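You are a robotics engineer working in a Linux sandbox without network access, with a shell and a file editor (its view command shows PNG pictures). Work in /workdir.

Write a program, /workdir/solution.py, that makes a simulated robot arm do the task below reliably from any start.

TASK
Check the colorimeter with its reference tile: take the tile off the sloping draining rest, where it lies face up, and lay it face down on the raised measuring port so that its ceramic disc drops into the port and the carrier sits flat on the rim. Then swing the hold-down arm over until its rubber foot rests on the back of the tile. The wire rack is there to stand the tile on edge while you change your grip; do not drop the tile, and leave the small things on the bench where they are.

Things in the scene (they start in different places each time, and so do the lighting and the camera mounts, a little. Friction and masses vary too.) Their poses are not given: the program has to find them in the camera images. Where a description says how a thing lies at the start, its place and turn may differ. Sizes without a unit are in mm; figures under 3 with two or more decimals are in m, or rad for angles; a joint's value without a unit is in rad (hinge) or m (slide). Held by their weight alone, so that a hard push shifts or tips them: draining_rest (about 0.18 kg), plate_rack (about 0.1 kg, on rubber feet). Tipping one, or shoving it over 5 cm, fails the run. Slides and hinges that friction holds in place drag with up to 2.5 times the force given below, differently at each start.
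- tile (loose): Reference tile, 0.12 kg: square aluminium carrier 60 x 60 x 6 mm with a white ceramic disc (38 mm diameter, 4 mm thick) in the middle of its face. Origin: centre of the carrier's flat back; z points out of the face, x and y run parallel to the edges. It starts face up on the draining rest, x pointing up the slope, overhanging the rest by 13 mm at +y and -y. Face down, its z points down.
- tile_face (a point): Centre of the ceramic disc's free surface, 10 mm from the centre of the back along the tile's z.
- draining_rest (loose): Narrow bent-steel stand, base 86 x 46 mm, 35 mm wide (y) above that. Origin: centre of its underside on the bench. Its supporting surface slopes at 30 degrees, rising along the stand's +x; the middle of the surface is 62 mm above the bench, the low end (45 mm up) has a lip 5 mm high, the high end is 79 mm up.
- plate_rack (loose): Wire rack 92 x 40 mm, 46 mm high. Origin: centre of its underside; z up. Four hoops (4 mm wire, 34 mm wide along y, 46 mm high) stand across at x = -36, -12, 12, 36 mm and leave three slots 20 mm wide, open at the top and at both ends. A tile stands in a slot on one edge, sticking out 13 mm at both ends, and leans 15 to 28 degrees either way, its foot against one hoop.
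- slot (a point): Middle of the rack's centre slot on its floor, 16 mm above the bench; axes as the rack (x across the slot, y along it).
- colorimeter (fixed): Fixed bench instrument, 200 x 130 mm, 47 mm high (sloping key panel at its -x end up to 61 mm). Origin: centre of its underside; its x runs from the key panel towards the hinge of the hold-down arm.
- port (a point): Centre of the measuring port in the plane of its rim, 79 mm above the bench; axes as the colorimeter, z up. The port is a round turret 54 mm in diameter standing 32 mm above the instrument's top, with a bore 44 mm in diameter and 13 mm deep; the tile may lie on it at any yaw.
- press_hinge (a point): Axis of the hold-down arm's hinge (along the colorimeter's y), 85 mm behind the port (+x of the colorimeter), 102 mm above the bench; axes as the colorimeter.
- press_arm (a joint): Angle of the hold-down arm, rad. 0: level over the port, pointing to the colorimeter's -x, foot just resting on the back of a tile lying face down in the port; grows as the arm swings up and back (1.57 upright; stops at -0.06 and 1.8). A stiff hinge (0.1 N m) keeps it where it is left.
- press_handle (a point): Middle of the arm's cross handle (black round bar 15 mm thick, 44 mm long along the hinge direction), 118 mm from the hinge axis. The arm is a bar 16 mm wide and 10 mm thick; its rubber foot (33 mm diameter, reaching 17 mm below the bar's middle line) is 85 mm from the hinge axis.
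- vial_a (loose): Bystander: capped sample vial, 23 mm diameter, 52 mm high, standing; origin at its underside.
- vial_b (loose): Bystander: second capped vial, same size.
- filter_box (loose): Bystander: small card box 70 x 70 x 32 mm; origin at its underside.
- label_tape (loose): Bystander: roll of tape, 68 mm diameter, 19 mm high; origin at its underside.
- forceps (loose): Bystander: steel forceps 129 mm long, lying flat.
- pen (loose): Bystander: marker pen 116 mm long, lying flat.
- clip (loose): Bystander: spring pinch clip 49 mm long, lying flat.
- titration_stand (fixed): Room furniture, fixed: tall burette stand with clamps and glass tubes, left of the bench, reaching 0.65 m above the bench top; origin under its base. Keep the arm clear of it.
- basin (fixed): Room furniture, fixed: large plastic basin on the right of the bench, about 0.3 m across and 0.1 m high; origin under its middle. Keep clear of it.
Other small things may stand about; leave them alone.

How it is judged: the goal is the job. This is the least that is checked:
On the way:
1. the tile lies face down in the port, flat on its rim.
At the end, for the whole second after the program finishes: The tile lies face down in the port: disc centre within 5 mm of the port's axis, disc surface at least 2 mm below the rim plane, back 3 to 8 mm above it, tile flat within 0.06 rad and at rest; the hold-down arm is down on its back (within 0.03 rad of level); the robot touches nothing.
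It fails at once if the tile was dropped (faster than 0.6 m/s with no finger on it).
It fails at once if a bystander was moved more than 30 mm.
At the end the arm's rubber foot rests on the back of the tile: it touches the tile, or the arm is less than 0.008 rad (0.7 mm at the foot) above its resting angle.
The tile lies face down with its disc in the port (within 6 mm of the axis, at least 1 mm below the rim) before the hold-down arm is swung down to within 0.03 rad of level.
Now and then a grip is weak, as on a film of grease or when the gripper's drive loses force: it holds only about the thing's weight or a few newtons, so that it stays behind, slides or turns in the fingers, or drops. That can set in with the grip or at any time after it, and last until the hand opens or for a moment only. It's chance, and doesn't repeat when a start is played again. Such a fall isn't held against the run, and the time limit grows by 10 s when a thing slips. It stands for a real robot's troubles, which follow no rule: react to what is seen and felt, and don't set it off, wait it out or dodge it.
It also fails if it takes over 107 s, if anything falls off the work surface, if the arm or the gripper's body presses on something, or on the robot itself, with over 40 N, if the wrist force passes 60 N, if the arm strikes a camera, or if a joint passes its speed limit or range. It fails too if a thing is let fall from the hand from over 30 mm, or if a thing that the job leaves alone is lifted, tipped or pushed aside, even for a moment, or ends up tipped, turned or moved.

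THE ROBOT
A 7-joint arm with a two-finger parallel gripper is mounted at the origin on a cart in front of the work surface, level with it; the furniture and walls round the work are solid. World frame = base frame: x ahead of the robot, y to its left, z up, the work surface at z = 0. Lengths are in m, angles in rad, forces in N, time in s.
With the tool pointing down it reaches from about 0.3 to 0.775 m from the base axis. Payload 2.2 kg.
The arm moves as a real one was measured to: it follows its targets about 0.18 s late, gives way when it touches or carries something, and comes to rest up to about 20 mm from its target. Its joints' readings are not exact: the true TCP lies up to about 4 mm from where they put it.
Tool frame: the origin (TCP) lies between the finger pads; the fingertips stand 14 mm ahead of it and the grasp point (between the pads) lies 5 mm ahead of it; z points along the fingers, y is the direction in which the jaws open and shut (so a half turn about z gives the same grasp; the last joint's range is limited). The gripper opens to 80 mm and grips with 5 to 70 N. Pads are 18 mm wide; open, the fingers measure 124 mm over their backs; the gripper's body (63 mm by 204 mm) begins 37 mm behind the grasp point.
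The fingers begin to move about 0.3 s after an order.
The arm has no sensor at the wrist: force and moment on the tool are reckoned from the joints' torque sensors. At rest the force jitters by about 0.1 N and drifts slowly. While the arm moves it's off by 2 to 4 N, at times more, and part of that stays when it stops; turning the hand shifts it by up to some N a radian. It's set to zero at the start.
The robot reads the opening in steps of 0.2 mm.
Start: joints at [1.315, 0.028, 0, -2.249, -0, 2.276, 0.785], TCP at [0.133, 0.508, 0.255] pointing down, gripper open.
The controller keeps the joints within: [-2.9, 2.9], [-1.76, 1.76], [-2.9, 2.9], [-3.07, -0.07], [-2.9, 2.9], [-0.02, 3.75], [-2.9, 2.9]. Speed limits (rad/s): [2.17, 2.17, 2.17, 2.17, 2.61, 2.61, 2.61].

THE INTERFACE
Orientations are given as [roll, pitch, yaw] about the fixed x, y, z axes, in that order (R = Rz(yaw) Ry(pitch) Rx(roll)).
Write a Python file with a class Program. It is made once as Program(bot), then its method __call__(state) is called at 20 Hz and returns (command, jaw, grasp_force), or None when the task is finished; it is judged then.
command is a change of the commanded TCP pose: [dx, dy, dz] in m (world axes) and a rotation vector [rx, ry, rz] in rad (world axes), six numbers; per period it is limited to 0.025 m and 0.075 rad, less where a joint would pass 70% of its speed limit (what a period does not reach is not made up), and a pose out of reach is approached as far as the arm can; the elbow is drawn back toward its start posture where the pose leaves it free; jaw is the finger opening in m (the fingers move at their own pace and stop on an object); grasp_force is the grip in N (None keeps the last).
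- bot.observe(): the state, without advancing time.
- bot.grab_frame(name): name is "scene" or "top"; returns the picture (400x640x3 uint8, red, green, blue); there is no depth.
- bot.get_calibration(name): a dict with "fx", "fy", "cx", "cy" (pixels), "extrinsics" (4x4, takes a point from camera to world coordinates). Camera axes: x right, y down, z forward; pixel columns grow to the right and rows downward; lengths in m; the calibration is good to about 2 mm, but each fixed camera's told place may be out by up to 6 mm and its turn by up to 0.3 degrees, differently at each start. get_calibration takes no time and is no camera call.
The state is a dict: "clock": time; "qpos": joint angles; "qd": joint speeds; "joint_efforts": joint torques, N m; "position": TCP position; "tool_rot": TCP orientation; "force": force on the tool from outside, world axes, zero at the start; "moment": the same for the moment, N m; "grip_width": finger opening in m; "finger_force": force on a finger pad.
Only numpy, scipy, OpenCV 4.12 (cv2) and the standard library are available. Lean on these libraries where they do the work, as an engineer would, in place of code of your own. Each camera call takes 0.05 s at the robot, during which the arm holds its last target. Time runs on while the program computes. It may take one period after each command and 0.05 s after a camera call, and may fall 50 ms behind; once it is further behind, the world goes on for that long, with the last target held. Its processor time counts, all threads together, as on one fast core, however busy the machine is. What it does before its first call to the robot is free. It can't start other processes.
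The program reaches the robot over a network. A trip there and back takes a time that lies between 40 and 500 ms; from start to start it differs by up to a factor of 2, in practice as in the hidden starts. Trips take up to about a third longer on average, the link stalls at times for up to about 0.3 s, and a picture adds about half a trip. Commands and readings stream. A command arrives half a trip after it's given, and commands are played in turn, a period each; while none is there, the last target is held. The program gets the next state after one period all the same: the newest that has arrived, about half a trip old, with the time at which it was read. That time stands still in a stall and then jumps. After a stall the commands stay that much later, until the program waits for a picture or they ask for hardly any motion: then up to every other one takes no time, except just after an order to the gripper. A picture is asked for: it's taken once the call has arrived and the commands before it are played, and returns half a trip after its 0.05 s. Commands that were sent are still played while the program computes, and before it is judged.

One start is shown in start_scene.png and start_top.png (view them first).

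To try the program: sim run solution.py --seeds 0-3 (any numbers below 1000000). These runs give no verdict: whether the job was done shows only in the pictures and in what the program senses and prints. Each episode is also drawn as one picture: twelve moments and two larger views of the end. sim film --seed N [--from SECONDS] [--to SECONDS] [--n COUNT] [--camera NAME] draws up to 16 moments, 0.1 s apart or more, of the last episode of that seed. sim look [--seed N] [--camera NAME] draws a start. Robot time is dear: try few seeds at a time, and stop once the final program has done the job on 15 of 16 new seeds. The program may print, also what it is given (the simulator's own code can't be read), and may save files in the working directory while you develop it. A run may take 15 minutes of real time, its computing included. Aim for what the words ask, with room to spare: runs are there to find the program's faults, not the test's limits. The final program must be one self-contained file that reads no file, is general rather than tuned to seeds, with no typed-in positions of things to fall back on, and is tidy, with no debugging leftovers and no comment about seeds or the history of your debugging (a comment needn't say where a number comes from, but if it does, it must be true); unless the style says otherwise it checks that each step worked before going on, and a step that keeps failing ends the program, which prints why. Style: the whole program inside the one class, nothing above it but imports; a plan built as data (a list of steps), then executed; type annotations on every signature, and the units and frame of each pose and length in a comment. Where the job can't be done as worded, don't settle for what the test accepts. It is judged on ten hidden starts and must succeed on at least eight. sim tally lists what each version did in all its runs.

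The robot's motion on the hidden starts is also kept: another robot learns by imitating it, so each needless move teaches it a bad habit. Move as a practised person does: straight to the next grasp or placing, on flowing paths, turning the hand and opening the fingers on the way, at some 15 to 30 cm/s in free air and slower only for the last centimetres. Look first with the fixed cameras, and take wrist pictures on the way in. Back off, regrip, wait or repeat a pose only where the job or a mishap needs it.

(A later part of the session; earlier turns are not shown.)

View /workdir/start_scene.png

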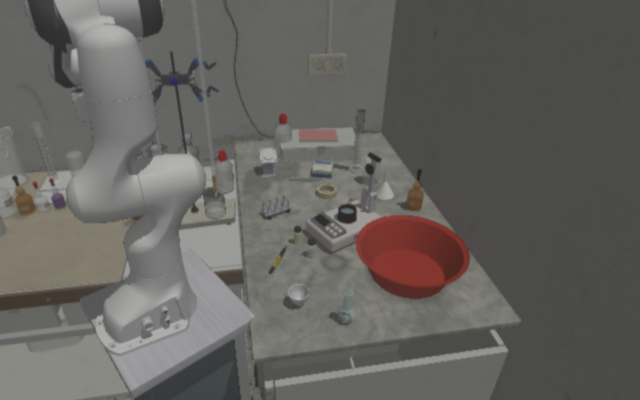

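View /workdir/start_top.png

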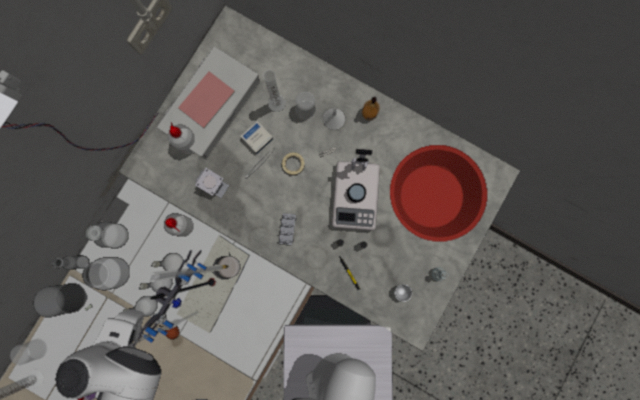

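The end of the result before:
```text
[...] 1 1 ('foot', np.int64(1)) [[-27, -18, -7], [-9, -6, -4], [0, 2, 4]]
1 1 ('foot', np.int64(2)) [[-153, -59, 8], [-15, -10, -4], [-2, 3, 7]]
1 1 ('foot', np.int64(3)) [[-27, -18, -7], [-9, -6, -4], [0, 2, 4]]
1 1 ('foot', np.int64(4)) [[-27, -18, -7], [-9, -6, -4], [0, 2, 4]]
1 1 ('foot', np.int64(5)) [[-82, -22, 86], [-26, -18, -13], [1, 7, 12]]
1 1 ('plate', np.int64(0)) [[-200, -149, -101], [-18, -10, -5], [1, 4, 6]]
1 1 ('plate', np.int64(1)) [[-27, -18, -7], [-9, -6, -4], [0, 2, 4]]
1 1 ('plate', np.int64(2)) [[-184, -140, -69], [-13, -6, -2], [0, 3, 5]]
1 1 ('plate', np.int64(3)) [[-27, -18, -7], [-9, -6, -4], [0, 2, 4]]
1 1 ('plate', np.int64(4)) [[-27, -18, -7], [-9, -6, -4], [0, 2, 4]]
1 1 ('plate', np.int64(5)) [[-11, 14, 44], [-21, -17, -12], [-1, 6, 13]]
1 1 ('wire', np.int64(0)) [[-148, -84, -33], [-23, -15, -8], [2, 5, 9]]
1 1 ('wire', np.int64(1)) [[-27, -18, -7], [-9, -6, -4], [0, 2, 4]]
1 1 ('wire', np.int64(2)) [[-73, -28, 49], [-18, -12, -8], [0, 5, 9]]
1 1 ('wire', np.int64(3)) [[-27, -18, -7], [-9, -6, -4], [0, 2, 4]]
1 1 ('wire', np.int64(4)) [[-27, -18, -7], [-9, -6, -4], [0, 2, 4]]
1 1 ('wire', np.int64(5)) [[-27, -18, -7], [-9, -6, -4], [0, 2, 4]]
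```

```bash
cd /workdir; cat > t17.py <<'E'
from t9 import *
F0=pickle.load(open('data/fit0.pkl','rb'))
RES=.003
xs=np.arange(.28,.82,RES);ys=np.arange(-.3,.52,RES)
PAINT=dict(carrier=(25,1),disc=(45,0),black=(-90,.5),blackrim=(-90,.5),blackdisp=(-90,.5),base=(-30,1),far=(15,1),near=(15,1),steel=(-40,1),top=(0,1),plate=(15,1),foot=(-5,1),wire=(-35,1),bar=(-15,1),panel=(-40,1),key=(40,1),window=(-30,1))
def paint(sh):
    o=[]
    for m,d in sh['names']:
        l,b=PAINT[m]; l-=0 if d in(-1,5) or m in('steel','wire') else 60
        o.append((120+l+5*-b,120+l,120+l+5*b,255))
    return o
def band(im,w,c):
    im=im.astype(np.float32);l=im.mean(2);b=im[...,2]-.6*im[...,0]-.4*im[...,1]
    return np.dstack([np.tanh((l-cv2.GaussianBlur(l,(0,0),2))/c),w*np.tanh((cv2.GaussianBlur(b,(0,0),.7)-cv2.GaussianBlur(b,(0,0),5))/6)])
def stencil(cam,items,box):
    im=V.soften(V.draw(cam,items,box,[paint(m) for m,_ in items]),box);return im[...,:3]+120*(1-im[...,3:]/255)
def plan(v,z):
    X,Y=np.meshgrid(xs,ys);uv=V.project(v['cam'],np.dstack([X,Y,X*0+z])).astype(np.float32)
    return cv2.remap(v['img'].astype(np.float32),uv,None,cv2.INTER_CUBIC)
def templ(sh,yaws,h,w,c):
    E=np.diag([1.,-1,-1,1]);E[2,3]=100
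    cam=dict(extrinsics=E,fx=100/RES,fy=-100/RES,cx=h,cy=h)
    return [band(stencil(cam,[(sh,po(yaw=y))],(0,0,2*h+1,2*h+1)),w,c) for y in yaws]
def det(v,T,yaws,z,w,c):
    f=band(plan(v,z),w,c)
    S=np.array([cv2.matchTemplate(f,t,cv2.TM_CCORR_NORMED) for t in T]);b=S.max(0);h=len(T[0])//2;o=[]
    for k in range(5):
        j,i=np.unravel_index(b.argmax(),b.shape);o.append((xs[i+h],ys[j+h],yaws[S[:,j,i].argmax()],b[j,i]));cv2.circle(b,(int(i),int(j)),12,-1,-1)
    return np.array(o)
def match(v,f,items,w,c,reach=4):
    box=V.window(v['cam'],items,3);t=band(stencil(v['cam'],items,box),w,c);u0,v0,W,H=box
    return cv2.matchTemplate(f[v0-reach:v0+H+reach,u0-reach:u0+W+reach],t,cv2.TM_CCORR_NORMED).max()
tl=V.shape([(m,(v+[-.0022,0,0])@SL[:3,:3].T+SL[:3,3]) for m,v in tile(24.3,4.1)]);tr_=V.shape(rest(3,-26,26,-1,-2.2,0,24.3,4.1))
rk=V.shape(rack())
for k,sh,full,z,span,h in((0,tl,tr_,.068,1,15),(1,rk,rk,.018,1,19),(2,V.shape(colo()),V.shape(colo()),.07,2,38)):
    yaws=np.arange(-span*np.pi/2,span*np.pi/2-.01,np.pi/20)
    for w,c in((.5,15),(1,15),(1.6,15),(1,30)):
        T=templ(sh,yaws,h,w,c);t=time.time();tr=[];fa=[];er=[];t2=[];fl=[]
        for s in range(24):
            vs=views(s);o=det(vs[0],T,yaws,z,w,c);P,yaw,_=F0[k][s];d=np.linalg.norm(o[:,:2]-P[:2],axis=1);i=d.argmin()
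            tr.append(o[i,3]*(d[i]<.02));fa.append(np.delete(o,i,0)[:,3].max());er.append((d[i]*1e3,abs(o[i,2]-yaw)))
            f=band(vs[1]['img'],w,c);m=np.array([[match(vs[1],f,[(full,po((a[0],a[1],0),a[2]+e))],w,c) for e in(0,np.pi)] for a in o])
            tot=m.max(1)+o[:,3];t2.append((tot[i]*(d[i]<.02),np.delete(tot,i).max()));fl.append(m[i,0]-m[i,1])
        t2=np.array(t2)
        print(k,w,c,'true',np.min(tr).round(2),'false',np.max(fa).round(2),'ratio',np.sort(np.array(tr)/fa)[:4].round(2),np.max(er,0).round(2),'both',t2[:,0].min().round(2),t2[:,1].max().round(2),np.sort(t2[:,0]/t2[:,1])[:3].round(2),'flip',np.min(fl).round(2),round((time.time()-t)/24,3))
E
export OMP_NUM_THREADS=1 OPENBLAS_NUM_THREADS=1; python3 t17.py
```

```text
0 0.5 15 true 0.36 false 0.43 ratio [0.88 0.89 1.12 1.18] [10.48  1.61] both 0.62 0.66 [0.97 1.3  1.49] flip -0.06 0.272
0 1 15 true 0.32 false 0.53 ratio [0.65 0.77 0.89 1.06] [5.85 0.14] both 0.84 0.79 [1.26 1.33 1.51] flip 0.18 0.279
0 1.6 15 true 0.0 false 0.62 ratio [0.   0.64 0.73 1.  ] [150.68   1.64] both 0.0 0.92 [0.   1.21 1.23] flip -0.04 0.259
0 1 30 true 0.0 false 0.63 ratio [0.   0.64 0.71 0.97] [150.68   1.64] both 0.0 0.93 [0.   1.19 1.23] flip -0.04 0.271
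1 0.5 15 true 0.31 false 0.38 ratio [1.11 1.13 1.15 1.49] [9.54 0.1 ] both 0.74 0.78 [1.38 1.58 1.65] flip -0.0 0.273
1 1 15 true 0.5 false 0.45 ratio [1.26 1.35 1.48 1.51] [4.21 0.08] both 0.97 0.8 [1.33 1.41 1.42] flip -0.0 0.28
1 1.6 15 true 0.64 false 0.54 ratio [1.41 1.48 1.52 1.61] [3.61 0.08] both 1.13 0.89 [1.32 1.38 1.41] flip -0.0 0.28
1 1 30 true 0.65 false 0.53 ratio [1.42 1.44 1.51 1.64] [3.61 0.08] both 1.17 0.9 [1.33 1.37 1.43] flip -0.0 0.285
2 0.5 15 true 0.37 false 0.22 ratio [2.07 2.08 2.32 2.46] [4.13 0.08] both 0.97 0.43 [2.48 2.56 2.72] flip -0.02 0.381
2 1 15 true 0.29 false 0.23 ratio [1.76 1.77 1.89 1.9 ] [4.13 0.08] both 0.85 0.49 [2.36 2.5  2.53] flip -0.01 0.374
2 1.6 15 true 0.0 false 0.3 ratio [0.   0.97 1.09 1.35] [47.98  1.41] both 0.0 0.58 [0.   1.61 1.82] flip -0.07 0.387
2 1 30 true 0.23 false 0.29 ratio [0.96 1.13 1.22 1.49] [4.13 0.08] both 0.7 0.57 [1.82 2.13 2.14] flip -0.01 0.381
```

```bash
cd /workdir; cat > solution.py <<'E'
from typing import Any, Callable, Iterator, NamedTuple, Optional, Sequence

import cv2
import numpy as np
from scipy.optimize import least_squares
from scipy.spatial.transform import Rotation


class Program:
    """Turns the reference tile over by way of the rack, seats it in the port and lowers the arm.

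    Lengths are in m, angles in rad and frames are the world's (the robot's base) unless a comment
    says otherwise. A *frame* is a 4x4 matrix from a thing's axes to the world's. A *pose* is
    [x, y, z, heading, tilt] and describes the hand (origin at the grasp point) or the tile (origin
    in the middle of the carrier) with its y axis level: at tilt 0 its z axis points down, and
    with growing tilt it swings towards the heading. A *hold* is [x, z, tilt] of the tile in the
    hand's axes. A *way* is a list of (pose, speed in m/s on the stretch that leads to it).
    """

    class Failure(Exception):
        """A step did not have the effect it should have."""

    class Shape(NamedTuple):
        """Flat faces in the order in which they hide one another, in the thing's own axes (m)."""
        corners: np.ndarray
        cuts: np.ndarray
        normals: np.ndarray
        patches: np.ndarray  # for each face, the index of its patch of one colour
        names: list  # for each patch, (material, side it faces)

    class View(NamedTuple):
        """One picture with what was known when it was taken."""
        camera: dict
        image: np.ndarray
        bands: np.ndarray
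        hidden: np.ndarray  # pixels covered by the arm or the gripper's body
        hand: np.ndarray  # frame of the hand by the joints' readings

    class Step(NamedTuple):
        """One entry of the plan."""
        action: str
        heading: float = 0.0  # of the hand, rad, world
        tilt: float = 0.0  # of the hand when it takes the tile, rad
        slot: float = 0.0  # middle of the slot along the rack's x, m

    class Stage(NamedTuple):
        """How things stand between two steps."""
        hand: np.ndarray  # pose, world
        leave: list  # way on which the hand gets clear, world
        tile: np.ndarray  # pose, world
        hold: Optional[np.ndarray] = None

    PERIOD = 0.05  # s
    FAST, NEAR, SLOW = 0.28, 0.13, 0.05  # m/s in free air, close to things, and for the last bit
    JAW_OPEN, GRIP_FORCE = 0.08, 40.0  # m, N
    TRIES = 4

    # The arm: Denavit-Hartenberg rows (a in m, d in m, alpha in rad), and joint angles in rad.
    LINKS = np.array([[0, .333, 0], [0, 0, -1], [0, .316, 1], [.0825, 0, 1], [-.0825, .384, -1],
                      [0, 0, 1], [.088, 0, 1]]) * [1, 1, np.pi / 2]
    TO_FLANGE, TO_GRASP, TCP_TO_GRASP = 0.107, 0.2106, 0.005  # m along the last joint's axis
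    HOME = np.array([1.315, 0.028, 0, -2.249, 0, 2.276, 0.785])
    LOW = np.array([-2.9, -1.76, -2.9, -3.07, -2.9, -0.02, -2.9])
    HIGH = np.array([2.9, 1.76, 2.9, -0.65, 2.9, 3.75, 2.9])  # the elbow stays short of straight
    POSTURE_PULL = 0.033 * np.array([0, 1, 1, 1, 1, 1, 0])  # share per period
    JOINT_STEP = 0.058  # rad per period
    # How the arm gives way, fitted to its recorded motion.
    FLANGE_STIFFNESS = np.array([615, 615, 615, 12.3, 12.3, 12.3])  # N/m and N m/rad
    JOINT_STIFFNESS = np.array([31, 24, 39, 20, 28, 20, 8])  # N m/rad
    JOINT_FRICTION = 0.85 * np.array([1.32, 1.14, 0.55, 1.18, 0.72, 0.35, 0.38])  # N m
    SAG = 4.2  # N, downward at the flange

    # Heights above the bench, m.
    RIM, SLOT_FLOOR, HINGE_HEIGHT, CRUISE = 0.079, 0.016, 0.102, 0.125
    HINGE_BACK, HANDLE_REACH, HANDLE_RADIUS = 0.085, 0.118, 0.0075  # m, colorimeter's axes
    LEAN_RELEASE, LEAN_REST = 0.21, 0.30  # rad from upright, face downward, of the tile in a slot

    # Rough looks of each material against the bench: brightness and blueness in grey levels.
    PAINT = {"carrier": (25, 5), "disc": (45, 0), "black": (-90, 2), "black rim": (-90, 2),
             "base": (-30, 5), "far end": (15, 5), "near end": (15, 5), "leg": (-10, 5),
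             "slope": (0, 5), "plate": (15, 5), "sill": (-5, 5), "post": (10, 5), "bar": (-15, 5),
             "panel": (-40, 5), "key": (40, 5), "window": (-30, 5), "finger": (20, 3)}
    # Red, green, blue to brightness and two colour differences, which count double.
    MIX = np.array([[1, 1, 1], [1, 0, -1], [1, -2, 1]]).T * [3 ** -.5, 2 * 2 ** -.5, 2 * 6 ** -.5]
    SUBPIXELS, BLUR, NOISE = 5, 0.8, 7.0  # per pixel; pixels; grey levels
    CELL = 0.003  # m, of the map of the bench

    def __init__(self, bot: Any) -> None:
        self.bot = bot
        self.shapes = self._make_shapes()
        self.balls = self._make_balls()
        self.state: dict = {}
        self.cameras: dict = {}
        self.trip = 0.0  # s, there and back over the link
        self.jaw = self.JAW_OPEN
        self.joints = self.HOME.copy()  # the controller's targets, as reckoned here
        self.sliding = np.zeros(7)  # -1 to 1: the way each joint last moved
        self.sent = self._frames(self.HOME)[7]  # commanded frame of the hand
        self.assist = np.zeros(6)  # m and rad, world: added to the command against friction
        self.trim = np.zeros(6)  # m and rad, world: added to it against the last error measured
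        self.bias = np.zeros(3)  # m, world: where the cameras see the hand, less its reading
        self.bias_spread = np.array([0.005, 0.005, 0.003])  # m
        self.aim = self._pose(self.sent, self.HOME[0])  # pose the hand is meant to have
        self.script = self._run()

    def __call__(self, state: dict) -> Optional[tuple]:
        self.state = state
        command = next(self.script, None)
        return None if command is None else (command, self.jaw, self.GRIP_FORCE)

    # ------------------------------------------------------------------ the job

    def _run(self) -> Iterator[np.ndarray]:
        """Looks, plans and carries out the plan; after a mishap it looks and plans afresh."""
        actions = {"take": self._take, "stand": self._stand, "lay": self._lay,
                   "swing": self._swing}
        try:
            self._survey()
            for _ in range(self.TRIES):
                plan = self._plan()
                try:
                    for step in plan:
                        yield from actions[step.action](step)
                    print("Done: the tile is in the port and the hold-down arm is on it.")
                    return
                except self.Failure as failure:
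                    print(f"Step '{step.action}' failed: {failure}.")
                    yield from self._recover()
            print(f"Stopped: {self.TRIES} tries have failed.")
        except self.Failure as failure:
            print(f"Stopped: {failure}.")

    def _take(self, step: Step) -> Iterator[np.ndarray]:
        """Grips the tile by two opposite edges."""
        approach, _, _ = self._ways(step, self.stage)
        self.jaw = self.JAW_OPEN
        yield from self._move(self.stage.leave + approach)
        yield from self._look_at_hand()
        _, final, after = self._ways(step, self.stage)
        yield from self._move(final, gentle=True)
        yield from self._rest()
        if np.linalg.norm(self._hand()[:3] - after.hand[:3]) > 0.007:
            raise self.Failure("the fingers did not get round the tile")
        hold = self._hold(self._hand(), after.tile)
        yield from self._set_jaw(0.0)
        if not self._has_tile():
            raise self.Failure("the fingers closed without the tile between them")
        self.stage = after._replace(hold=hold)

    def _stand(self, step: Step) -> Iterator[np.ndarray]:
        """Stands the tile in the rack so that it comes to lean with its face downward."""
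        approach, _, _ = self._ways(step, self.stage)
        yield from self._move(self.stage.leave + approach)
        yield from self._look_at_hand()
        _, final, after = self._ways(step, self.stage)
        yield from self._move(final, gentle=True)
        yield from self._rest()
        if self._hand()[2] - after.hand[2] > 0.005:
            raise self.Failure("the tile did not reach the floor of the slot")
        self.stage = after
        yield from self._set_jaw(self.JAW_OPEN)

    def _lay(self, step: Step) -> Iterator[np.ndarray]:
        """Lays the tile face down with its disc in the port."""
        approach, _, _ = self._ways(step, self.stage)
        yield from self._move(self.stage.leave + approach)
        yield from self._look_at_hand()
        _, final, after = self._ways(step, self.stage)
        yield from self._move(final, gentle=True)
        yield from self._rest()
        self.stage = after
        yield from self._set_jaw(self.JAW_OPEN)
        yield from self._move(after.leave)
        self.stage = after._replace(hand=self.aim, leave=[])
        yield from self._look_at_hand()

    def _swing(self, step: Step) -> Iterator[np.ndarray]:
        """Pushes the handle over with closed fingers until the foot is felt to rest on the tile."""
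        approach, final, after = self._ways(step, self.stage)
        self.jaw = 0.0
        yield from self._move(self.stage.leave + approach + final)
        yield from self._rest()
        height = self._hand()[2] - after.hand[2]
        yield from self._move(after.leave)
        self.stage = after._replace(hand=self.aim, leave=[])
        yield from self._hold_still(4)
        self.lever = self._find_lever(self._views())
        if self.lever > 0.06 or abs(height) > 0.004:
            raise self.Failure("the hold-down arm is not resting on the tile")

    def _recover(self) -> Iterator[np.ndarray]:
        yield from self._hold_still(2)
        raise self.Failure("no recovery")

    # ------------------------------------------------------------------ ways of the steps

    def _ways(self, step: Step, stage: Stage) -> tuple:
        """The way to the step's place, the way on from there into contact, and the stage after."""
        return {"take": self._ways_take, "stand": self._ways_stand, "lay": self._ways_lay,
                "swing": self._ways_swing}[step.action](step, stage)

    def _ways_take(self, step: Step, stage: Stage) -> tuple:
        tile = self._turned(stage.tile, step.heading)
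        grip = np.r_[tile[:4], step.tilt]
        fingers, along = self._frame(grip)[:3, 2], self._frame(tile)[:3, 0]
        grip[:3] -= 0.005 * (fingers @ along) * along
        grip[2] = max(grip[2], 0.009 * (np.cos(step.tilt) + abs(np.sin(step.tilt))) + 0.001)
        approach = [(self._moved(grip, -0.058 * fingers + [0, 0, 0.012]), self.FAST),
                    (self._moved(grip, -0.040 * fingers), self.NEAR)]
        final = [(self._moved(grip, -0.033 * fingers), self.SLOW), (grip, 1.3 * self.SLOW)]
        # A tile on edge is drawn out half way between upright and its lean.
        up = np.array([0, 0, 1]) + (along * np.sign(along[2]) if abs(along[2]) > 0.8 else 0)
        clear = self._moved(grip, up / up[2] * (0.04 if abs(along[2]) > 0.8 else 0.02))
        high = self._moved(clear, [0, 0, max(self.CRUISE - clear[2], 0.02)])
        leave = [(clear, 0.7 * self.NEAR), (high, self.FAST)]
        return approach, final, self.Stage(grip, leave, tile, self._hold(grip, tile))

    def _ways_stand(self, step: Step, stage: Stage) -> tuple:
        side = np.sign(stage.hold[2])  # the face looks along the heading, or against it
        slot = self.rack @ [step.slot, 0, self.SLOT_FLOOR, 1]
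        face = side * np.array([np.cos(step.heading), np.sin(step.heading), 0])

        def tile(forward: float, height: float, lean: float) -> np.ndarray:
            """Pose of the tile, its middle so far (m) towards its face and above the floor."""
            middle = slot[:3] + forward * face + [0, 0, height]
            return np.r_[middle, step.heading, side * (np.pi / 2 - lean)]

        def hand(height: float, lean: float) -> np.ndarray:
            return self._holding(tile(0.0005, height, lean), stage.hold)

        approach = [(hand(0.095, 0.0), self.FAST), (hand(0.070, 0.04), self.NEAR)]
        final = [(hand(0.065, 0.04), self.SLOW), (hand(0.045, 0.08), self.SLOW),
                 (hand(0.028, self.LEAN_RELEASE), self.SLOW)]
        down = hand(0.030, self.LEAN_RELEASE)
        leave = [(self._moved(down, -0.045 * self._frame(down)[:3, 2]), self.NEAR)]
        return approach, final, self.Stage(down, leave, tile(0.003, 0.0295, self.LEAN_REST))

    def _ways_lay(self, step: Step, stage: Stage) -> tuple:
        tile = np.r_[self.colorimeter[:2, 3], self.RIM + 0.003, step.heading, 0]
        down = self._holding(tile, stage.hold)
        approach = [(self._moved(down, [0, 0, 0.040]), self.FAST),
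                    (self._moved(down, [0, 0, 0.015]), self.NEAR)]
        final = [(self._moved(down, [0, 0, 0.011]), 0.4 * self.SLOW),
                 (self._moved(down, [0, 0, -0.004]), 0.6 * self.SLOW)]
        away = -0.04 * self._frame(down)[:3, 2] + [0, 0, 0.02]
        return approach, final, self.Stage(down, [(self._moved(down, away), self.NEAR)], tile)

    def _ways_swing(self, step: Step, stage: Stage) -> tuple:
        def hand(angle: float, back: float = 0.0, up: float = 0.0) -> np.ndarray:
            """Pose in which the fingertips touch the handle, shifted (m) in the colorimeter's axes.

            The handle lies on the fingers' side while the arm is upright, and under their tips
            when it is level.
            """
            reach = np.interp(angle, [0.3, 1.2], [0.009, -0.010]) + self.HANDLE_REACH
            x = self.HINGE_BACK - reach * np.cos(angle) + self.HANDLE_RADIUS * np.sin(angle)
            z = self.HINGE_HEIGHT + reach * np.sin(angle) + self.HANDLE_RADIUS * np.cos(angle)
            point = self.colorimeter @ [x + 0.009 + back, 0, z + 0.009 + up, 1]
            return np.r_[point[:3], step.heading, 0]

        behind = 0.02 * np.sin(self.lever)
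        approach = [(hand(self.lever, -3.5 * behind, 0.040), self.FAST),
                    (hand(self.lever, -0.6 * behind, 0.050), self.FAST),
                    (hand(self.lever, behind, 0.036), self.FAST),
                    (hand(self.lever, 0.7 * behind, 0.002), self.NEAR)]
        final = [(hand(angle), 1.2 * self.NEAR) for angle in np.arange(self.lever, 0.15, -0.15)]
        final += [(hand(0.12), self.NEAR), (hand(0, up=-0.007), self.SLOW)]
        return approach, final, self.Stage(hand(0), [(hand(0, up=0.05), self.NEAR)], stage.tile)

    def _way_round_stand(self) -> list:
        """Way from the start to the bench, between the burette stand and the robot's own base."""
        radius = np.hypot(*self.stand[:2, 3])
        bearing = np.arctan2(self.stand[1, 3], self.stand[0, 3])
        # Rows: bearing (rad) and distance (m) from the base, less those of the stand; height (m).
        turns = [(0.56, 0.02, 0.27), (0.56, -0.09, 0.28), (0.30, -0.15, 0.28), (-0.05, -0.155, 0.27),
                 (-0.45, -0.135, 0.25), (-0.68, -0.04, 0.22)]
        return [(np.array([(radius + out) * np.cos(bearing + turn),
                           (radius + out) * np.sin(bearing + turn), height, bearing + turn, 0]),
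                 self.FAST) for turn, out, height in turns]

    # ------------------------------------------------------------------ planning

    def _plan(self) -> list:
        """The list of steps that does the rest of the job with the most room and least motion."""
        start = (0.0, [], self.stage._replace(hand=self.aim), self.joints)
        routes = [start]
        if not self._seated(self.stage.tile):
            held = routes if self.stage.hold is not None else self._extend(routes, "take")
            routes = self._extend(held, "lay")
            if not routes:
                routes = self._extend(self._extend(self._extend(held, "stand"), "take"), "lay")
        routes = self._extend(routes[:6], "swing")
        if not routes:
            raise self.Failure("there is no way to do the job within reach and clear of things")
        return routes[0][1]

    def _options(self, action: str, stage: Stage) -> list:
        """The ways in which an action might be done from a stage."""
        def headings(base: float, spacing: float) -> np.ndarray:
            nearest = base + spacing * np.round((stage.hand[3] - base) / spacing)
            turns = nearest + spacing * np.arange(-10, 11)
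            return turns[abs(turns - self._heading_ahead(stage)) < 3.7]

        if action == "take":
            flat = abs(np.sin(stage.tile[4])) < 0.2
            tilts = np.radians([0, 15, 22, 28, 33, 38, 43, 48])
            # The hand must come from the side of the tile that lets it turn the tile further over.
            return [self.Step(action, heading, tilt)
                    for heading in headings(stage.tile[3], np.pi / 2 if flat else np.pi)
                    for tilt in np.unique(np.r_[-tilts, tilts])
                    if abs(heading - stage.hand[3]) < 2.4 or stage.hand[2] > 0.2
                    if self._useful_grip(self._turned(stage.tile, heading)[4], tilt)]
        if action == "stand":
            return [self.Step(action, heading, slot=slot)
                    for heading in headings(self._yaw(self.rack), np.pi)
                    for slot in (-0.024, 0.0, 0.024)]
        if action == "lay":
            if abs(stage.hold[2]) > 1.0:
                return []
            return [self.Step(action, heading)
                    for heading in headings(self._yaw(self.colorimeter), np.pi / 10)
                    if -np.sin(stage.hold[2]) * np.cos(heading - self._yaw(self.colorimeter)) > -0.05]
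        return [self.Step(action, heading) for heading in headings(self._yaw(self.colorimeter), np.pi)]

    @staticmethod
    def _heading_ahead(stage: Stage) -> float:
        """Heading (rad) of the hand with its last joint in the middle of its range."""
        return float(np.arctan2(stage.tile[1], stage.tile[0]) + np.pi / 4)

    def _useful_grip(self, tile_tilt: float, hand_tilt: float) -> bool:
        """Whether a grip lets the hand lay the tile down, or else stand it up, at a workable tilt."""
        between = abs(self._wrap(tile_tilt - hand_tilt))
        return between < 1.0 or (abs(tile_tilt) > 1.5 and between < 2.45)

    def _extend(self, routes: list, action: str) -> list:
        """Adds one action to each route in every possible way and keeps the workable, best first.

        A route is (cost, steps, stage, joint angles).
        """
        trials, paths = [], []
        for cost, steps, stage, joints in routes:
            for step in self._options(action, stage):
                approach, final, after = self._ways(step, stage)
                trials.append((cost + self._dislike(step, after), steps + [step], after, joints))
                paths.append(self._timed(stage.hand, stage.leave + approach + final)[::-2][::-1])
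        if not trials:
            return []
        length = max(len(path) for path in paths) + 4
        goals = self._frame(np.array([np.pad(path, ((0, length - len(path)), (0, 0)), "edge")
                                      for path in paths]).swapaxes(0, 1))
        track = [np.array([trial[3] for trial in trials])]
        for goal in goals:
            track.append(self._follow(track[-1], goal, periods=2))
        track = np.array(track[1:])
        frames = self._frames(track[::-2])
        miss = np.linalg.norm(frames[..., 7, :3, 3] - goals[::-2, :, :3, 3], axis=-1).max(0)
        play = np.minimum(track - self.LOW, self.HIGH - track).min(0)
        room = self._clearance(frames, with_lever=action != "swing").min(0)
        costs = ((np.clip(1 - room / 0.025, 0, None) ** 2).sum(1) * 6
                 + (np.clip(1 - play / 0.25, 0, None) ** 2).sum(1) * 6
                 + abs(np.diff(track, axis=0)).sum((0, 2)) * 0.25)
        workable = (miss < 0.01) & (play.min(1) > 0.03) & (room.min(1) > -0.012)
        grown = [(trial[0] + cost, *trial[1:3], joints) for trial, cost, joints, good
                 in zip(trials, costs, track[-1], workable) if good]
        # Only the best way to each end is kept.
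        best: dict = {}
        for route in sorted(grown, key=lambda route: route[0]):
            best.setdefault((route[1][-1], tuple(route[2].tile.round(3))), route)
        return list(best.values())[:20]

    def _dislike(self, step: Step, after: Stage) -> float:
        """Cost of an outer slot, or of a hand that hides the tile on the port from the cameras."""
        if step.action == "stand":
            return 20 * abs(step.slot)
        if step.action == "lay":
            fingers = self._frame(after.hand)[:3, 2]
            sights = [self._unit(after.hand[:3] - camera["extrinsics"][:3, 3]) @ fingers
                      for camera in self.cameras.values()]
            return float(sum(8 * max(sight - limit, 0) for sight, limit in zip(sights, (0.84, 0.6))))
        return 0.0

    def _clearance(self, frames: np.ndarray, with_lever: bool) -> np.ndarray:
        """Gap (m) between the robot and each obstacle, for link frames of any batch shape."""
        # Rows: frame; middle and half sizes in that frame (mm); radius added round about (mm).
        blocks = [(np.eye(4), (0, 0, -1000), (2000, 2000, 1030), 0),
                  (self.rest, (0, 0, 42), (32, 18, 42), 0),
                  (self.rack, (0, 0, 23), (38, 17, 23), 0),
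                  (self.colorimeter, (0, 0, 24), (100, 65, 24), 0),
                  (self.colorimeter, (-72, 0, 30), (25, 58, 31), 0),
                  (self.colorimeter, (0, 0, 40), (0, 0, 39), 27),
                  (self.basin, (0, 0, 50), (0, 0, 50), 150),
                  (self.stand, (0, 15, 400), (112, 5, 52), 5),
                  (self.stand, (-5, 0, 400), (68, 10, 60), 5),
                  (self.stand, (72, -5, 325), (0, 0, 325), 8),
                  (self.stand, (-72, -5, 325), (0, 0, 325), 8)]
        if with_lever:
            upright = self.colorimeter @ self._upright([self.HINGE_BACK, 0, self.HINGE_HEIGHT],
                                                       pitch=self.lever)
            blocks += [(self.colorimeter, (85, 0, 55), (12, 24, 58), 0),
                       (upright, (-96, 0, -5), (30, 22, 13), 0), (upright, (-40, 0, 0), (40, 8, 5), 0)]
        middles, radii = self._placed_balls(frames)
        gaps = []
        for frame, middle, half, radius in blocks:
            local = middles @ frame[:3, :3] - frame[:3, 3] @ frame[:3, :3]
            out = abs(local - np.divide(middle, 1000)) - np.divide(half, 1000)
            beside = np.hypot(np.maximum(out[..., 0], 0), np.maximum(out[..., 1], 0)) - radius / 1000
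            gap = np.hypot(np.maximum(beside, 0), np.maximum(out[..., 2], 0))
            gaps.append((gap - radii).min(-1))
        return np.stack(gaps, -1)

    @staticmethod
    def _make_balls() -> list:
        """Balls that cover the arm: (link, middles in that link's axes in m, radius in m)."""
        rods = [(2, (0, 0, -.22), (0, 0, -.07), .058, 4), (3, (0, 0, -.055), (0, 0, .055), .057, 4),
                (4, (0, 0, -.33), (0, 0, -.215), .056, 5), (4, (0, .05, -.2), (0, .09, -.03), .03, 8),
                (4, (0, 0, 0), (0, .085, 0), .048, 4), (5, (.03, 0, 0), (.088, 0, 0), .048, 2),
                (6, (0, 0, -.04), (0, 0, .08), .045, 4), (6, (.04, .04, .08), (.04, .04, .08), .03, 1)]
        rods += [(7, (side * x, -.09, z), (side * x, .09, z), .012, 8)
                 for side in (-1, 1) for x, z in ((.011, -.049), (.02, -.088))]
        return [(link, np.linspace(a, b, count), radius) for link, a, b, radius, count in rods]

    def _placed_balls(self, frames: np.ndarray) -> tuple:
        """Middles (m, world) and radii (m) of the balls that cover the arm."""
        middles = [points @ frames[..., link, :3, :3].swapaxes(-1, -2) + frames[..., link, None, :3, 3]
                   for link, points, _ in self.balls]
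        radii = [np.full(len(points), radius) for _, points, radius in self.balls]
        return np.concatenate(middles, -2), np.concatenate(radii)

    # ------------------------------------------------------------------ motion

    def _timed(self, start: np.ndarray, way: list) -> np.ndarray:
        """One pose per period along a way, with its corners rounded and its ends eased."""
        poses = np.array([start] + [pose for pose, _ in way])
        hops = abs(np.diff(poses, axis=0))
        spans = np.max([np.linalg.norm(hops[:, :3], axis=1) / [speed for _, speed in way],
                        hops[:, 3] / 1.1, hops[:, 4] / 0.8], axis=0)
        times = np.r_[0, np.cumsum(spans + 1e-4)]
        window = np.hanning(10)[1:-1]
        clock = np.arange(2 - len(window), times[-1] / self.PERIOD + len(window)) * self.PERIOD
        return np.column_stack([np.convolve(np.interp(clock, times, column), window / window.sum(),
                                            "valid") for column in poses.T])

    def _move(self, way: list, gentle: bool = False) -> Iterator[np.ndarray]:
        """Follows a way, more slowly where a joint needs it; stops at a blow or a lost tile."""
        path = np.vstack([self.aim, self._timed(self.aim, way)])
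        start_force = self.state["force"]
        progress, pace = 0.0, 1.0
        while progress < len(path) - 1:
            ahead = path[min(int(progress) + 3, len(path) - 1)]
            need = abs(self._follow(self.joints, self._target(ahead), 3) - self.joints).max() / 2.5
            pace = min(pace + 0.1, 1.0, max(self.JOINT_STEP / (need + 1e-9), 0.2))
            progress += pace
            yield self._command(np.array([np.interp(progress, range(len(path)), c) for c in path.T]))
            if np.linalg.norm(self.state["force"] - start_force) > (12 if gentle else 22):
                raise self.Failure("the arm ran into something")
            if self.stage.hold is not None and not self._has_tile():
                raise self.Failure("the tile slipped out of the fingers")

    def _target(self, pose: np.ndarray) -> np.ndarray:
        return self._nudged(self._frame(pose), self.trim)

    def _command(self, pose: np.ndarray) -> np.ndarray:
        """The period's command for a pose, led by as much as friction and sag hold the arm back."""
        self.aim, target = pose, self._target(pose)
        joints = self._follow(self.joints, target)
        self.sliding = np.clip(self.sliding + (joints - self.joints) / 0.002, -1, 1)
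        self.joints = joints
        frames = self._frames(joints)
        flange = self._jacobian(frames, frames[6, :3, 3] + self.TO_FLANGE * frames[6, :3, 2])
        stiffness = flange.T * self.FLANGE_STIFFNESS @ flange + np.diag(self.JOINT_STIFFNESS)
        lead = np.linalg.solve(stiffness, self.JOINT_FRICTION * self.sliding + self.SAG * flange[2])
        self.assist += 0.4 * (self._jacobian(frames, frames[7, :3, 3]) @ lead - self.assist)
        before, self.sent = self.sent, self._nudged(target, self.assist)
        tcp = np.array([0, 0, -self.TCP_TO_GRASP, 1])
        return np.r_[((self.sent - before) @ tcp)[:3], self._offset(before, self.sent)[3:]]

    def _hold_still(self, periods: int) -> Iterator[np.ndarray]:
        for _ in range(periods):
            yield self._command(self.aim)

    def _rest(self) -> Iterator[np.ndarray]:
        """Waits until the readings show the arm at rest after the last command."""
        played = self.state["clock"] + self.trip
        while self.state["clock"] < played + 0.8:
            yield self._command(self.aim)
            frames = self._frames(self.state["qpos"])
            speed = np.linalg.norm(self._jacobian(frames, frames[7, :3, 3])[:3] @ self.state["qd"])
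            if self.state["clock"] > played + 0.15 and speed < 0.004:
                return

    def _set_jaw(self, opening: float) -> Iterator[np.ndarray]:
        """Opens or closes the fingers and waits until they are open, shut or gripping."""
        self.jaw = opening
        deadline = self.state["clock"] + self.trip + 1.5
        while self.state["clock"] < deadline:
            yield self._command(self.aim)
            if abs(self.state["grip_width"] - opening) < 0.008:
                return
            if opening == 0 and self.state["finger_force"] > 0.5 * self.GRIP_FORCE:
                return

    def _has_tile(self) -> bool:
        return 0.055 < self.state["grip_width"] < 0.066

    def _hand(self) -> np.ndarray:
        """Pose of the hand by the newest reading, corrected by what the cameras last showed."""
        frame = self._frames(self.state["qpos"])[7]
        return self._moved(self._pose(frame, self.aim[3]), self.bias)

    def _anchor(self) -> None:
        """Takes the hand's measured pose for its aim without moving it, so that ways end true."""
        target, self.aim = self._target(self.aim), self._hand()
        measured = self._nudged(self._frames(self.state["qpos"])[7], np.r_[self.bias, 0, 0, 0])
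        self.trim = self._offset(measured, target)

    # ------------------------------------------------------------------ geometry

    @staticmethod
    def _wrap(angle: float) -> float:
        return (angle + np.pi) % (2 * np.pi) - np.pi

    @staticmethod
    def _unit(vector: np.ndarray) -> np.ndarray:
        return vector / np.linalg.norm(vector)

    @staticmethod
    def _yaw(frame: np.ndarray) -> float:
        return float(np.arctan2(frame[1, 0], frame[0, 0]))

    @staticmethod
    def _moved(pose: np.ndarray, shift: Sequence[float]) -> np.ndarray:
        """A pose shifted by a vector (m, world)."""
        return np.r_[pose[:3] + shift, pose[3:]]

    @staticmethod
    def _upright(origin: Sequence[float], yaw: float = 0.0, pitch: float = 0.0,
                 roll: float = 0.0) -> np.ndarray:
        """Frame at an origin (m) whose z axis points up when pitch and roll (rad) are zero."""
        frame = np.eye(4)
        frame[:3, :3] = Rotation.from_euler("xyz", [roll, pitch, yaw]).as_matrix()
        frame[:3, 3] = origin
        return frame

    @staticmethod
    def _frame(pose: np.ndarray) -> np.ndarray:
        """Frames of poses of any batch shape."""
        x, y, z, heading, tilt = np.moveaxis(pose, -1, 0)
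        ch, sh, ct, st, zero = np.cos(heading), np.sin(heading), np.cos(tilt), np.sin(tilt), 0 * x
        rows = [[ch * ct, sh, ch * st, x], [sh * ct, -ch, sh * st, y], [st, zero, -ct, z],
                [zero, zero, zero, zero + 1]]
        return np.moveaxis(np.array(rows), (0, 1), (-2, -1))

    def _pose(self, frame: np.ndarray, near_heading: float) -> np.ndarray:
        """Pose of a frame, its heading within half a turn of the one given."""
        heading = near_heading + self._wrap(np.arctan2(frame[0, 1], -frame[1, 1]) - near_heading)
        return np.r_[frame[:3, 3], heading, np.arctan2(frame[2, 0], -frame[2, 2])]

    def _turned(self, tile: np.ndarray, heading: float) -> np.ndarray:
        """The same square tile, described with the heading of its edge nearest to the one given."""
        quarters = round((heading - tile[3]) / (np.pi / 2))
        tilt = np.arctan2(np.sin(tile[4]) * round(np.cos(quarters * np.pi / 2)), np.cos(tile[4]))
        return np.r_[tile[:3], tile[3] + quarters * np.pi / 2, tilt]

    def _hold(self, hand: np.ndarray, tile: np.ndarray) -> np.ndarray:
        """The hold that a hand pose has on a tile pose."""
        x, _, z = (tile[:3] - hand[:3]) @ self._frame(hand)[:3, :3]
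        return np.array([x, z, self._wrap(tile[4] - hand[4])])

    def _holding(self, tile: np.ndarray, hold: np.ndarray) -> np.ndarray:
        """Pose of the hand that puts a held tile at a pose."""
        hand = np.r_[tile[:4], self._wrap(tile[4] - hold[2])]
        return self._moved(hand, -self._frame(hand)[:3, :3] @ [hold[0], 0, hold[1]])

    def _seated(self, tile: np.ndarray) -> bool:
        """Whether a tile pose is flat on the rim with the disc in the port."""
        return bool(np.linalg.norm(tile[:2] - self.colorimeter[:2, 3]) < 0.004
                    and abs(tile[2] - self.RIM - 0.003) < 0.002 and abs(tile[4]) < 0.06)

    @staticmethod
    def _nudged(frame: np.ndarray, offset: np.ndarray) -> np.ndarray:
        """A frame shifted (m) and turned about its origin (rotation vector), in world axes."""
        result = frame.copy()
        result[:3, 3] += offset[:3]
        result[:3, :3] = Rotation.from_rotvec(offset[3:]).as_matrix() @ frame[:3, :3]
        return result

    @staticmethod
    def _offset(start: np.ndarray, end: np.ndarray) -> np.ndarray:
        """Shift (m) and rotation vector (rad), in world axes, from some frames to others."""
        turn = Rotation.from_matrix(end[..., :3, :3] @ start[..., :3, :3].swapaxes(-1, -2))
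        return np.concatenate([end[..., :3, 3] - start[..., :3, 3], turn.as_rotvec()], -1)

    def _frames(self, joints: np.ndarray) -> np.ndarray:
        """Frames of the seven links and of the hand, for joint angles of any batch shape."""
        a, d, alpha = self.LINKS.T
        c, s, ca, sa = np.cos(joints), np.sin(joints), np.cos(alpha), np.sin(alpha)
        frames = np.zeros(joints.shape[:-1] + (8, 4, 4))
        for row, entries in enumerate([(c, -s, 0, a), (s * ca, c * ca, -sa, -d * sa),
                                       (s * sa, c * sa, ca, d * ca), (0, 0, 0, 1)]):
            for column, entry in enumerate(entries):
                frames[..., :7, row, column] = entry
        frames[..., 7, :, :] = self._upright([0, 0, self.TO_GRASP], yaw=-np.pi / 4)
        for link in range(1, 8):
            frames[..., link, :, :] = frames[..., link - 1, :, :] @ frames[..., link, :, :]
        return frames

    @staticmethod
    def _jacobian(frames: np.ndarray, point: np.ndarray) -> np.ndarray:
        """Velocity and turning rate, in world axes, of a point on the hand per joint speed."""
        axes = frames[..., :7, :3, 2]
        arms = point[..., None, :] - frames[..., :7, :3, 3]
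        return np.concatenate([np.cross(axes, arms), axes], -1).swapaxes(-1, -2)

    def _follow(self, joints: np.ndarray, goal: np.ndarray, periods: int = 1) -> np.ndarray:
        """Joint angles at which the robot's controller reaches a hand frame some periods on."""
        for pull in (periods * self.POSTURE_PULL * (self.HOME - joints), 0 * joints):
            frames = self._frames(joints)
            jacobian = self._jacobian(frames, frames[..., 7, :3, 3])
            transposed = jacobian.swapaxes(-1, -2)
            error = self._offset(frames[..., 7, :, :], goal)[..., None] - jacobian @ pull[..., None]
            change = transposed @ np.linalg.solve(jacobian @ transposed + 1e-4 * np.eye(6), error)
            joints = joints + pull + np.clip(change[..., 0], -0.4, 0.4)
        return joints

    # ------------------------------------------------------------------ finding things

    def _views(self) -> list:
        """A fresh picture from each camera: the top one first."""
        views = []
        for name, camera in self.cameras.items():
            image = self.bot.grab_frame(name)
            self.state = self.bot.observe()
            views.append((camera, image, self.state["qpos"], self.state["clock"]))
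        self.trip = float(np.clip((views[1][3] - views[0][3] - 0.05) / 1.5, 0.05, 0.8))
        return [self._view(*view[:3]) for view in views]

    def _view(self, camera: dict, image: np.ndarray, joints: np.ndarray) -> View:
        frames = self._frames(joints)
        hand = frames[7].copy()
        frames[:, :3, 3] += self.bias
        hidden = np.zeros(image.shape[:2], np.uint8)
        middles, radii = self._placed_balls(frames)
        depths = (middles - camera["extrinsics"][:3, 3]) @ camera["extrinsics"][:3, 2]
        for pixel, radius, depth in zip(self._project(camera, middles), radii, depths):
            if radius > 0.02:
                cv2.circle(hidden, tuple(np.rint(pixel).astype(int).tolist()),
                           round((radius + 0.004) * camera["fx"] / depth), 1, -1)
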